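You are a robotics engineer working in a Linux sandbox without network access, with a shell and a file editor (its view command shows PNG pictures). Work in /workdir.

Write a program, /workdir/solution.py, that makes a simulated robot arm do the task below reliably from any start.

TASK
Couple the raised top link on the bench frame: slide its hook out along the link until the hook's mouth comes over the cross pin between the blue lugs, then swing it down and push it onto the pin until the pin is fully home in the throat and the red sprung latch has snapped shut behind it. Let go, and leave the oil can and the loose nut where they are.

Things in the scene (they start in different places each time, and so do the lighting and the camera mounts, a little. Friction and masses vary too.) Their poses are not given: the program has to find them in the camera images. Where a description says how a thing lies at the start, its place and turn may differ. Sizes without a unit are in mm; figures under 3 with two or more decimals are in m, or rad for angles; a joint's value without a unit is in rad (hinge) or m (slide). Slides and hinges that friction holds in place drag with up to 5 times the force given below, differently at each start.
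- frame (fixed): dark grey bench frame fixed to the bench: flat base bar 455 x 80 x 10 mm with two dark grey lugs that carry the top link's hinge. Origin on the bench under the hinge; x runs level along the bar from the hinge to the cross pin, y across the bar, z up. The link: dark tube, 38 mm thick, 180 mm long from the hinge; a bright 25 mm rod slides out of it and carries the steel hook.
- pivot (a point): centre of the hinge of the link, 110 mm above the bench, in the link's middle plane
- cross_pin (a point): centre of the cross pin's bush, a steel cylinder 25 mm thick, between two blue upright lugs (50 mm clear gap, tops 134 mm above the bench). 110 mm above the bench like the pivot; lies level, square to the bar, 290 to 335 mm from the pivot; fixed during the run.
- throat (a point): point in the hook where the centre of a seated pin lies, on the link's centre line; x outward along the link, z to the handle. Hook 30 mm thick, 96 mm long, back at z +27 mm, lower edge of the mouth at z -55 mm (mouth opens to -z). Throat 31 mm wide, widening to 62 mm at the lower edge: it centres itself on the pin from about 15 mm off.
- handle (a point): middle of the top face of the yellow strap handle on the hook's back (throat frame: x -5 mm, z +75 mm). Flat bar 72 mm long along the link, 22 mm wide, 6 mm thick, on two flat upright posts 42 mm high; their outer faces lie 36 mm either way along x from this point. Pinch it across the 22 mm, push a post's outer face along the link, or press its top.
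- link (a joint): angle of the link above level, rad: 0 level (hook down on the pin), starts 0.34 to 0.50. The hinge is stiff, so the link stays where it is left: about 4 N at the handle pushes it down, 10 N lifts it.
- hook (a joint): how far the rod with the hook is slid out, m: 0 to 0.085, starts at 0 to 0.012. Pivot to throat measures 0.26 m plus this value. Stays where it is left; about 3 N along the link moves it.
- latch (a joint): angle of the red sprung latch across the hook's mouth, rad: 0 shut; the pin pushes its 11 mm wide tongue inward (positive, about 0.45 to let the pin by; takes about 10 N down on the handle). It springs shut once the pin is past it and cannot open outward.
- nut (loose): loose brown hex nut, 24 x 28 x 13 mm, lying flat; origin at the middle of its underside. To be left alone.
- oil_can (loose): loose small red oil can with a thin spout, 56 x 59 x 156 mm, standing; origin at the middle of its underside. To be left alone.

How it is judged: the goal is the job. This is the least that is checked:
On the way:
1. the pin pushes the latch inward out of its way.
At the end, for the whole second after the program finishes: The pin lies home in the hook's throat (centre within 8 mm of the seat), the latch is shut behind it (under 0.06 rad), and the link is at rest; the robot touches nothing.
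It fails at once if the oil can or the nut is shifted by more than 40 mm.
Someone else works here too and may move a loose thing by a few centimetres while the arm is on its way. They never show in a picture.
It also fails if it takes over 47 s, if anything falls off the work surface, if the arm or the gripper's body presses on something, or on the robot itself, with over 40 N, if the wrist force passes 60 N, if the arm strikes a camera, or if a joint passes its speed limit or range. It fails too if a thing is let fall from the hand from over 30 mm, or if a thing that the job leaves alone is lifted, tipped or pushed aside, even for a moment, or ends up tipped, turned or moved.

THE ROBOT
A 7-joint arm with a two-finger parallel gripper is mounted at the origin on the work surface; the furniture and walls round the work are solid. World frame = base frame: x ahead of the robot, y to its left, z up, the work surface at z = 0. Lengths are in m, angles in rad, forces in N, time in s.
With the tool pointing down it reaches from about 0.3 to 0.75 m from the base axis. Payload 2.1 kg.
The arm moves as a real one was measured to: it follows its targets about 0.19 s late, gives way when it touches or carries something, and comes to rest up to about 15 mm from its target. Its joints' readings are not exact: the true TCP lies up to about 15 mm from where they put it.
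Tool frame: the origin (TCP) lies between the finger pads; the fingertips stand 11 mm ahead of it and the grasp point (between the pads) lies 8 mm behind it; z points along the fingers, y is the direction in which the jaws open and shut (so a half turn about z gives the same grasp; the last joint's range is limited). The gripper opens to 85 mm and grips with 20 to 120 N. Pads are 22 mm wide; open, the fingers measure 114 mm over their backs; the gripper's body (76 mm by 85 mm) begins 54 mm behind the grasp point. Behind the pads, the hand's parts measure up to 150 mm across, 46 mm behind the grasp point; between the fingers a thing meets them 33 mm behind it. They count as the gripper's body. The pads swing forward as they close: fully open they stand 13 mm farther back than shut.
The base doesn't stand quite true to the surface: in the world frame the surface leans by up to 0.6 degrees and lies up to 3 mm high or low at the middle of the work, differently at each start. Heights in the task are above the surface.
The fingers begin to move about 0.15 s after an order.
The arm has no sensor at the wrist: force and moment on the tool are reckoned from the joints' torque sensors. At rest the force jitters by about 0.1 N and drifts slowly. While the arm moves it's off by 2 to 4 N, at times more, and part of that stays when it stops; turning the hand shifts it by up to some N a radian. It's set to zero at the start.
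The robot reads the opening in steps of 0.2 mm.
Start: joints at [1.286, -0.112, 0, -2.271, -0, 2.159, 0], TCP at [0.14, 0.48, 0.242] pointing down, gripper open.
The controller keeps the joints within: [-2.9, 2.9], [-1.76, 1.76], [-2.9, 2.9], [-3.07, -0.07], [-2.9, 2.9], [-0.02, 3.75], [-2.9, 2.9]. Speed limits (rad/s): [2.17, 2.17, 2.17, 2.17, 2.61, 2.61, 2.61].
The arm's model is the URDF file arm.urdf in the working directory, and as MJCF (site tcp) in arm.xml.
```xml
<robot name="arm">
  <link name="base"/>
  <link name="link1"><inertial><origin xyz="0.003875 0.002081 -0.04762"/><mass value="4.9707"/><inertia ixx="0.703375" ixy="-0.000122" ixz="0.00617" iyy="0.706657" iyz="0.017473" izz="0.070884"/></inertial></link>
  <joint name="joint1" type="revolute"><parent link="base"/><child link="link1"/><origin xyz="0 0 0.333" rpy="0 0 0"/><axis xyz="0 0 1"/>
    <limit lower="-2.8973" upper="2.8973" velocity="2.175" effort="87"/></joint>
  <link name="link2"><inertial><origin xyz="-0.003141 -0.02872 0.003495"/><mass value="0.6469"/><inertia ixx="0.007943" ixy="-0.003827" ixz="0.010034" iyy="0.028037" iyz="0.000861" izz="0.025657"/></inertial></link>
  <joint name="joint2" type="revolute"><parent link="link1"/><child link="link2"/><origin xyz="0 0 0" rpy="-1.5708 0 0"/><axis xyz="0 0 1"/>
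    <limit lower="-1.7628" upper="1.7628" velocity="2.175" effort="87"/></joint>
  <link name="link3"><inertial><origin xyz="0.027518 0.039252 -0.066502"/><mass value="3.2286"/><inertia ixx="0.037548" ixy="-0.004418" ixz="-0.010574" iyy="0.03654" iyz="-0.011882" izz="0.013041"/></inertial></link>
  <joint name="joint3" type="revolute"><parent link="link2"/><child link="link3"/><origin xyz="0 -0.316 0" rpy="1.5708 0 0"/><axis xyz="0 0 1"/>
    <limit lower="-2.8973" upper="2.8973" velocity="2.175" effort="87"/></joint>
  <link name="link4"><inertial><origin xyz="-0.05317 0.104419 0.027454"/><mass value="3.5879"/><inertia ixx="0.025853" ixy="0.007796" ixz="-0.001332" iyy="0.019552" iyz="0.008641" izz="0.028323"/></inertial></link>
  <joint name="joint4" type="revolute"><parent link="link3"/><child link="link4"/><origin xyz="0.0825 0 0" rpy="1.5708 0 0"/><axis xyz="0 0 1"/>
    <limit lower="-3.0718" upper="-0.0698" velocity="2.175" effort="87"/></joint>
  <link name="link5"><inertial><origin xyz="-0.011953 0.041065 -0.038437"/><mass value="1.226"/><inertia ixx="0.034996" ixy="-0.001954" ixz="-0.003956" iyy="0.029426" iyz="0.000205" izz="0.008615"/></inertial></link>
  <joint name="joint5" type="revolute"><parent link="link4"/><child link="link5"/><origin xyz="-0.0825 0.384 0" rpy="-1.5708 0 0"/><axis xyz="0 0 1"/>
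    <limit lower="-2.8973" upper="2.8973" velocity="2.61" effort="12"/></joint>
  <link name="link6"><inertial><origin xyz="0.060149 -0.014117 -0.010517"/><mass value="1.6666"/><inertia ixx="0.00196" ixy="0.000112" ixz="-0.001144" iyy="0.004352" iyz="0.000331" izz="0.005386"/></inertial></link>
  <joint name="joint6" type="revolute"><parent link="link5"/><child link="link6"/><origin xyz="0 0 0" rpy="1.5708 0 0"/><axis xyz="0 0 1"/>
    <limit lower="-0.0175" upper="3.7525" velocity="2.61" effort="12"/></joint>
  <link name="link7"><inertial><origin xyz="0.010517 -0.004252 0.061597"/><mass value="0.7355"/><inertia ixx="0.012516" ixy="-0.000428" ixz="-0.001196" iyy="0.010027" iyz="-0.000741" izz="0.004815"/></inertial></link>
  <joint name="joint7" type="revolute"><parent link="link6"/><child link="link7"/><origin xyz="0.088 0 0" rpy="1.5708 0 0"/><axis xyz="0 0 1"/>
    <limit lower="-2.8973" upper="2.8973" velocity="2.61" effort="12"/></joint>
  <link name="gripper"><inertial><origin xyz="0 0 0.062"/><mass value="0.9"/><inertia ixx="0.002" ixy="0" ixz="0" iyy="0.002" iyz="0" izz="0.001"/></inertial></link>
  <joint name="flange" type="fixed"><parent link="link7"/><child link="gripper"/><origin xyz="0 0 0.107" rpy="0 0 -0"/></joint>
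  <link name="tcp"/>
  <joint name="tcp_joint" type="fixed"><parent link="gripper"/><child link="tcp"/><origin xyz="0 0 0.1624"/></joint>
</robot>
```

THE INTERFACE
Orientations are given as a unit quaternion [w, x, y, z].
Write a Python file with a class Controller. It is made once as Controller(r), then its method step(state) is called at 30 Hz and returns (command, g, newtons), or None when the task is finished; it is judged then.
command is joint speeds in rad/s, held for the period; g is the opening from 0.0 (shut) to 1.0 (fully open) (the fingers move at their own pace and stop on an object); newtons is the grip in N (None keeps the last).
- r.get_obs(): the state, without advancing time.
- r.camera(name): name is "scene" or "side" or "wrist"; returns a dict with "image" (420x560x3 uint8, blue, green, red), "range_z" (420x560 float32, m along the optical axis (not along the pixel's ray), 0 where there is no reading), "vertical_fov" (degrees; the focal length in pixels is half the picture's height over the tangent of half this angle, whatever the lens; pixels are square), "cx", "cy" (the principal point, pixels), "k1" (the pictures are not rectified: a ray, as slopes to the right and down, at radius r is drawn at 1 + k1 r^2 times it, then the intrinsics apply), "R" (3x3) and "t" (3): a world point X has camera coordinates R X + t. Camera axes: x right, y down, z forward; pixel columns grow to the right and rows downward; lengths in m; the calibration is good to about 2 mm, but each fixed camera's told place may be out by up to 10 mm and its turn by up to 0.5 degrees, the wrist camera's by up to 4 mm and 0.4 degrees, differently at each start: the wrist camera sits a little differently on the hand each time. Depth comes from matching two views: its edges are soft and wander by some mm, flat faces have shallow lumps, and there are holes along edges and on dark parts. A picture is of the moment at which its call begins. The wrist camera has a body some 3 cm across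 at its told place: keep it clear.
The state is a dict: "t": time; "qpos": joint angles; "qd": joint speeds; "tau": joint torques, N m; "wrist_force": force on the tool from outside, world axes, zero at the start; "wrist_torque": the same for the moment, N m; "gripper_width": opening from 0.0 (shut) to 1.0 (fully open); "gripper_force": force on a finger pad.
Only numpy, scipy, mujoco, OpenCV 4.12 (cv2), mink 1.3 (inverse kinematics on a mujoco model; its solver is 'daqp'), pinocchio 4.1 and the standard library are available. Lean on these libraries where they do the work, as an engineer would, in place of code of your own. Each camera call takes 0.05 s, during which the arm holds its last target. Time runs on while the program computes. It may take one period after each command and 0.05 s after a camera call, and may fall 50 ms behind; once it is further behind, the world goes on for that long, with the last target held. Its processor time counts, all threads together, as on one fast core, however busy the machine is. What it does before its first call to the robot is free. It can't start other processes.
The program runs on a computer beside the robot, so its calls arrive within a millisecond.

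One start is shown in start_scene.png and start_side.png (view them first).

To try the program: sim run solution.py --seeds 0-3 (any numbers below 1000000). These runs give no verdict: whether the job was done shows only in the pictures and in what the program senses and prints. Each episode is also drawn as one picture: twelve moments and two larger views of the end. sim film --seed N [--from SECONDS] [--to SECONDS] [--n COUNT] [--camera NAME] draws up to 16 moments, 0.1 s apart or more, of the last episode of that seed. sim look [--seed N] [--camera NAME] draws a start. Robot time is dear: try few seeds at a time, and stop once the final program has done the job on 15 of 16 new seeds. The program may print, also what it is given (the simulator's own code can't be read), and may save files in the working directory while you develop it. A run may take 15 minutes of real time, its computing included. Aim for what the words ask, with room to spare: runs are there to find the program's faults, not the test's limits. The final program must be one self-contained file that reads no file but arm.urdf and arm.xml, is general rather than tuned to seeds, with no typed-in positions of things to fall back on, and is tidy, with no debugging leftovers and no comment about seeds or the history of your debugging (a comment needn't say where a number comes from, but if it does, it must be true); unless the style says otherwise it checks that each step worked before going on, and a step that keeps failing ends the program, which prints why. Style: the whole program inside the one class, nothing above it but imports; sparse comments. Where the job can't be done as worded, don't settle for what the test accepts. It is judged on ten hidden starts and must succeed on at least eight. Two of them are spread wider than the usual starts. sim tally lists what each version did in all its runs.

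View /workdir/start_scene.png

View /workdir/start_side.png

```bash
cd /workdir; ls -la; cat arm.xml; sim --help; nproc
```

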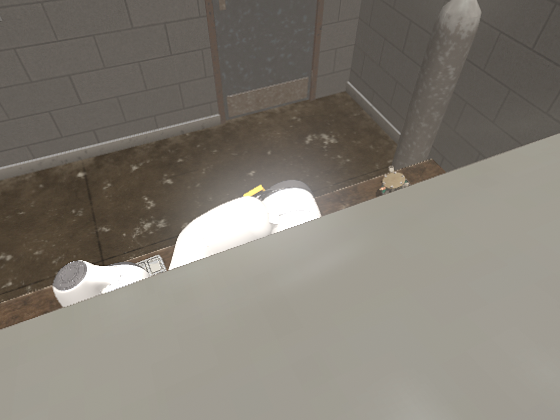

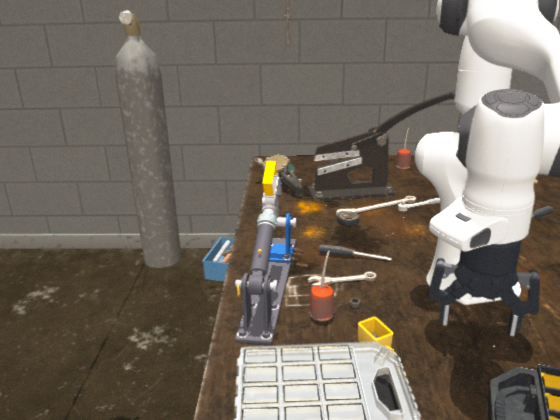

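```text
total 616
drwxr-xr-x  3 agent agent   4096 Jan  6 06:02 .
drwxr-xr-x 23 root  root    4096 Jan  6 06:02 ..
-rw-r--r--  1 agent agent   3563 Jan  1  1970 arm.urdf
-rw-r--r--  1 agent agent   2533 Jan  1  1970 arm.xml
drwxr-xr-x  2 agent agent   4096 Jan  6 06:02 pics
-rw-r--r--  1 agent agent 241152 Jan  1  1970 start_scene.png
-rw-r--r--  1 agent agent 367228 Jan  1  1970 start_side.png
<mujoco model="arm">
  <compiler angle="radian" eulerseq="XYZ"/>
  <worldbody>
    <body name="link1" pos="0 0 0.333" euler="0 0 0">
      <joint name="joint1" axis="0 0 1" range="-2.8973 2.8973" armature="0.186"/>
      <inertial pos="0.003875 0.002081 -0.04762" mass="4.9707" fullinertia="0.703375 0.706657 0.070884 -0.000122 0.00617 0.017473"/>
      <body name="link2" pos="0 0 0" euler="-1.5708 0 0">
        <joint name="joint2" axis="0 0 1" range="-1.7628 1.7628" armature="0.12"/>
        <inertial pos="-0.003141 -0.02872 0.003495" mass="0.6469" fullinertia="0.007943 0.028037 0.025657 -0.003827 0.010034 0.000861"/>
        <body name="link3" pos="0 -0.316 0" euler="1.5708 0 0">
          <joint name="joint3" axis="0 0 1" range="-2.8973 2.8973" armature="0.113"/>
          <inertial pos="0.027518 0.039252 -0.066502" mass="3.2286" fullinertia="0.037548 0.03654 0.013041 -0.004418 -0.010574 -0.011882"/>
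          <body name="link4" pos="0.0825 0 0" euler="1.5708 0 0">
            <joint name="joint4" axis="0 0 1" range="-3.0718 -0.0698" armature="0.0824"/>
            <inertial pos="-0.05317 0.104419 0.027454" mass="3.5879" fullinertia="0.025853 0.019552 0.028323 0.007796 -0.001332 0.008641"/>
            <body name="link5" pos="-0.0825 0.384 0" euler="-1.5708 0 0">
              <joint name="joint5" axis="0 0 1" range="-2.8973 2.8973" armature="0.0737"/>
              <inertial pos="-0.011953 0.041065 -0.038437" mass="1.226" fullinertia="0.034996 0.029426 0.008615 -0.001954 -0.003956 0.000205"/>
              <body name="link6" pos="0 0 0" euler="1.5708 0 0">
                <joint name="joint6" axis="0 0 1" range="-0.0175 3.7525" armature="0.0347"/>
                <inertial pos="0.060149 -0.014117 -0.010517" mass="1.6666" fullinertia="0.00196 0.004352 0.005386 0.000112 -0.001144 0.000331"/>
                <body name="link7" pos="0.088 0 0" euler="1.5708 0 0">
                  <joint name="joint7" axis="0 0 1" range="-2.8973 2.8973" armature="0.0344"/>
                  <inertial pos="0.010517 -0.004252 0.061597" mass="0.7355" fullinertia="0.012516 0.010027 0.004815 -0.000428 -0.001196 -0.000741"/>
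                  <body name="gripper" pos="0 0 0.107" euler="0 0 -0">
                    <inertial pos="0 0 0.062" mass="0.9" diaginertia="0.002 0.002 0.001"/>
                    <site name="tcp" pos="0 0 0.1624"/>
                  </body>
                </body>
              </body>
            </body>
          </body>
        </body>
      </body>
    </body>
  </worldbody>
</mujoco>usage: sim [-h] {run,look,film,tally} ...

positional arguments:
  {run,look,film,tally}

options:
  -h, --help            show this help message and exit
4
```

```bash
cd /workdir; sim run -h; sim look -h; sim film -h; for s in 0 1 2 3 4 5; do sim look --seed $s; done; ls pics
```

```text
usage: sim run [-h] [--seeds SEEDS] [--film] program

positional arguments:
  program

options:
  -h, --help     show this help message and exit
  --seeds SEEDS
  --film
usage: sim look [-h] [--seed SEED] [--camera CAMERA]

options:
  -h, --help       show this help message and exit
  --seed SEED
  --camera CAMERA
usage: sim film [-h] [--seed SEED] [--from START] [--to STOP] [--n N]
                [--camera CAMERA]

options:
  -h, --help       show this help message and exit
  --seed SEED
  --from START
  --to STOP
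  --n N
  --camera CAMERA
picture: /workdir/pics/look_1.png
picture: /workdir/pics/look_2.png
picture: /workdir/pics/look_3.png
picture: /workdir/pics/look_4.png
picture: /workdir/pics/look_5.png
picture: /workdir/pics/look_6.png
look_1.png
look_2.png
look_3.png
look_4.png
look_5.png
look_6.png
```

```bash
cd /workdir; python -c "
import cv2,numpy as np
a=[cv2.imread(f'pics/look_{i}.png') for i in range(1,7)]
print([x.shape for x in a])
cv2.imwrite('m.png',np.vstack([np.hstack(a[i:i+2]) for i in (0,2,4)]))"
```

View /workdir/m.png

```text
[(420, 560, 3), (420, 560, 3), (420, 560, 3), (420, 560, 3), (420, 560, 3), (420, 560, 3)]
```

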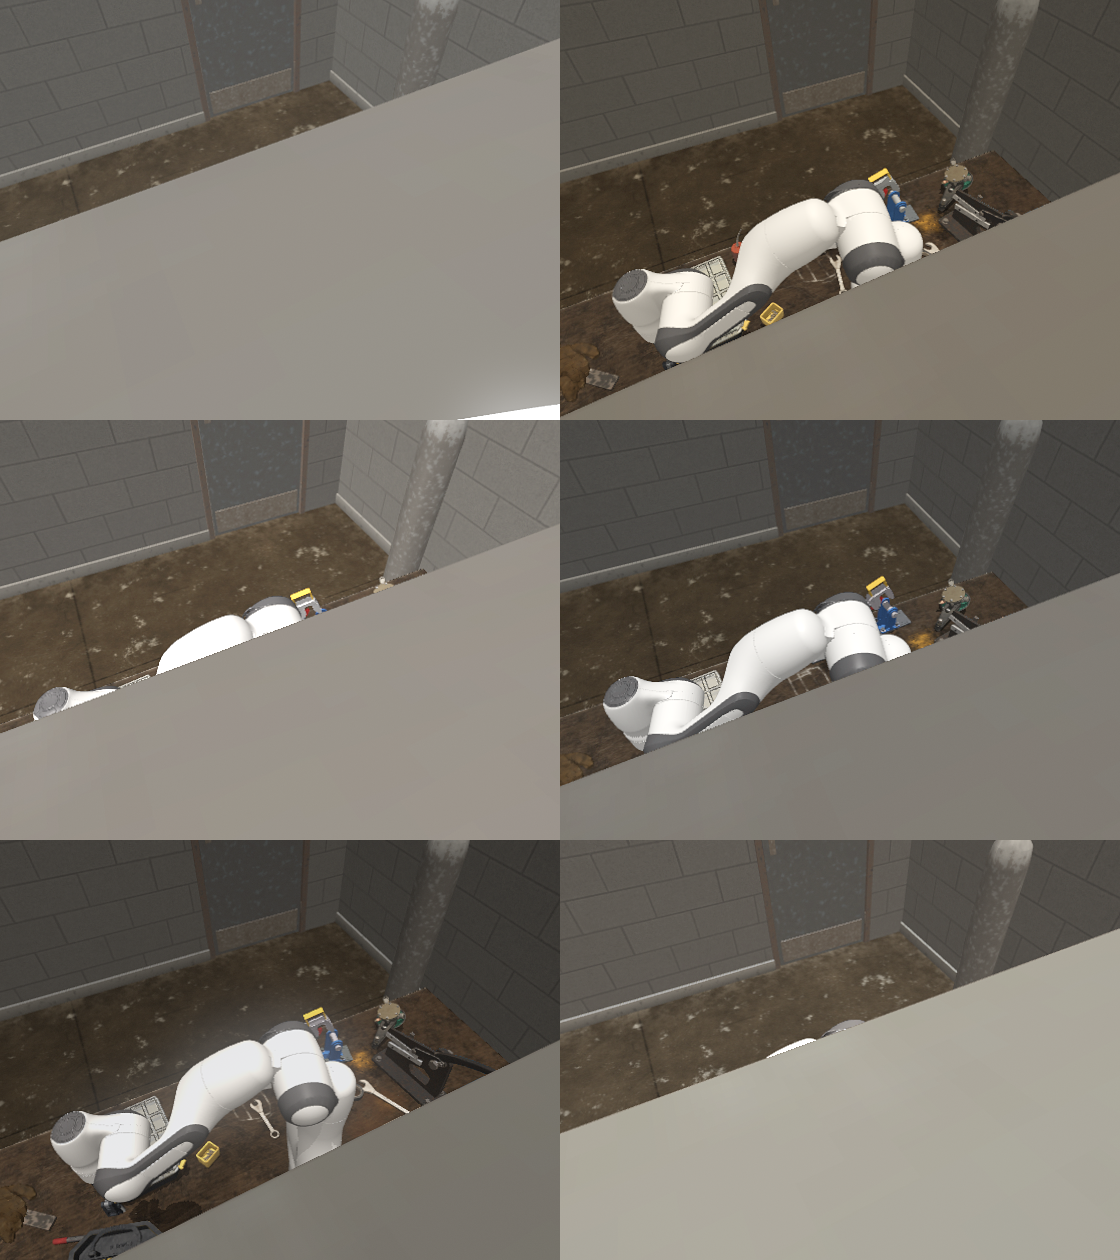

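```bash
cd /workdir; for s in 0 1 2 3 4 5 6 7 8; do sim look --seed $s --camera side; done; sim look --seed 0 --camera wrist;  python -c "
import cv2,numpy as np
a=[cv2.imread(f'pics/look_{i}.png') for i in range(7,17)]
a+=[a[-1]]*2
cv2.imwrite('m.png',np.vstack([np.hstack(a[i:i+3]) for i in (0,3,6,9)]))"
```

View /workdir/m.png

```text
picture: /workdir/pics/look_7.png
picture: /workdir/pics/look_8.png
picture: /workdir/pics/look_9.png
picture: /workdir/pics/look_10.png
picture: /workdir/pics/look_11.png
picture: /workdir/pics/look_12.png
picture: /workdir/pics/look_13.png
picture: /workdir/pics/look_14.png
picture: /workdir/pics/look_15.png
picture: /workdir/pics/look_16.png
```

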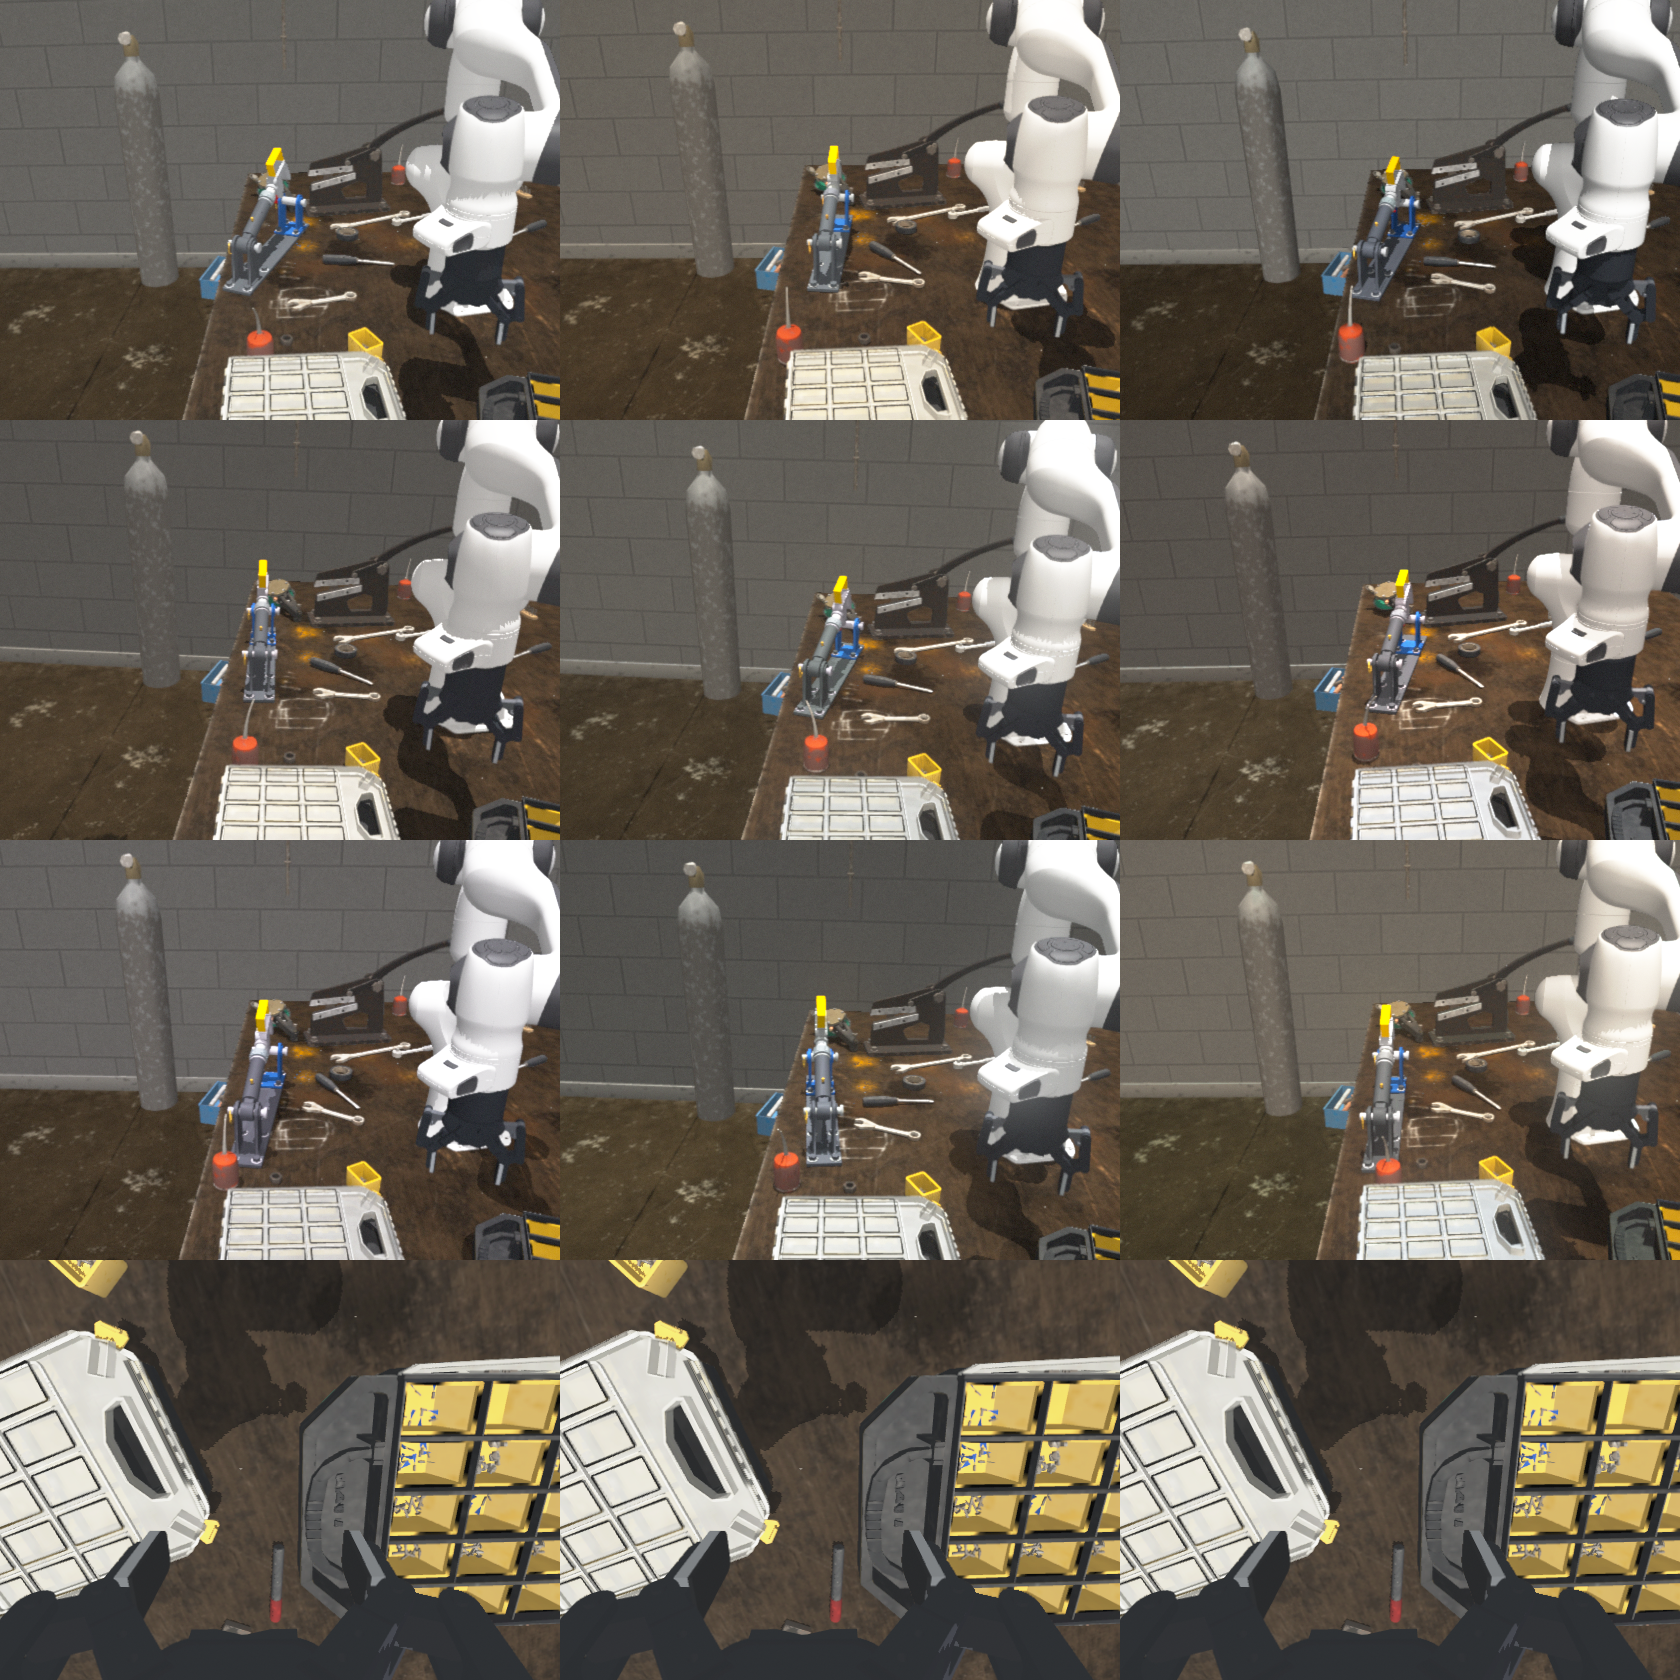

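```bash
cd /workdir; mkdir -p d; cat > probe.py <<'E'
import numpy as np, pickle, time
class Controller:
    def __init__(s,r):
        s.r=r
    def step(s,st):
        d={n:s.r.camera(n) for n in('scene','side','wrist')}
        d['st']=st
        pickle.dump(d,open(f'd/p_{time.time():.3f}.pkl','wb'))
        for n in('scene','side','wrist'):
            c=d[n];R=np.array(c['R']);print(n,-R.T@c['t'],R.round(3).tolist(),c['vertical_fov'],c['cx'],c['cy'],c['k1'])
        print(st)
        return None
E
sim run probe.py --seeds 0-1; ls d
```

```text
seed 0: ran (1.67 s, 0.23 s of it while the program computed)
  peaks (forces smoothed over 0.04 s; joint_speed as a share of its limit): {'wrist_N': 0.04, 'joint_speed': 0.0}
  printed:
    scene [-0.40279917  0.25461194  1.2624401 ] [[-0.476, -0.879, -0.026], [-0.671, 0.382, -0.635], [0.568, -0.285, -0.772]] 55.267842157652396 281.0336825948179 208.3516527719697 0.023661774129696403
    side [0.38206581 1.08891    0.69793624] [[-1.0, -0.018, -0.01], [0.002, 0.386, -0.923], [0.021, -0.922, -0.386]] 45.35964083905032 284.9687156420073 203.51510882927437 -0.03468281768914158
    wrist [0.10884589 0.4069484  0.37456799] [[-0.959, 0.282, -0.001], [0.268, 0.913, 0.309], [0.088, 0.296, -0.951]] 69.95471554172452 273.7901975195888 208.5397333400475 -0.021215248082144117
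    {'t': 0.0, 'qpos': array([ 1.28599848e+00, -1.10978463e-01,  2.63735975e-06, -2.27093204e+00,
           -1.38285362e-08,  2.15912053e+00,  2.55451816e-06]), 'qd': array([-1.39094409e-03, -2.79794984e-04, -1.13583699e-03,  4.88789857e-05,
            6.43228433e-04,  2.02488410e-03,  3.13997657e-04]), 'tau': array([ -0.04882391, -26.4834967 ,  -0.15863613,  22.40596501,
             0.57656848,   2.43748198,   0.04294002]), 'wrist_force': array([0., 0., 0.]), 'wrist_torque': array([-0.00214796, -0.00138938, -0.00323088]), 'gripper_force': 0.0, 'gripper_width': 0.9989929742388759}
seed 1: ran (1.75 s, 0.3 s of it while the program computed)
  peaks (forces smoothed over 0.04 s; joint_speed as a share of its limit): {'wrist_N': 0.03, 'joint_speed': 0.0}
  printed:
    scene [-0.37468744  0.28187499  1.2625612 ] [[-0.434, -0.901, -0.002], [-0.691, 0.335, -0.641], [0.578, -0.277, -0.768]] 55.267842157652396 281.0336825948179 208.3516527719697 0.023661774129696403
    side [0.40553754 1.0977422  0.71147644] [[-1.0, -0.001, 0.002], [-0.003, 0.396, -0.918], [0.0, -0.918, -0.396]] 45.35964083905032 284.9687156420073 203.51510882927437 -0.03468281768914158
    wrist [0.10884307 0.40695134 0.37456653] [[-0.959, 0.282, -0.001], [0.268, 0.913, 0.309], [0.088, 0.296, -0.951]] 69.95471554172452 273.7901975195888 208.5397333400475 -0.021215248082144117
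    {'t': 0.0, 'qpos': array([ 1.28600017e+00, -1.10963601e-01,  3.01809478e-07, -2.27092880e+00,
            2.26827395e-07,  2.15912429e+00, -5.53625970e-07]), 'qd': array([-0.00110972, -0.00016274,  0.00161265,  0.00076903,  0.0011883 ,
            0.00146998,  0.00047176]), 'tau': array([ -0.21811683, -26.2769898 ,  -0.33941571,  22.48335188,
             0.58218521,   2.45710388,   0.04357822]), 'wrist_force': array([0., 0., 0.]), 'wrist_torque': array([ 0.00318826, -0.0072946 ,  0.00215818]), 'gripper_force': 0.0, 'gripper_width': 0.9989929742388759}
2 run
p_1799215783.233.pkl
p_1799215785.468.pkl
```

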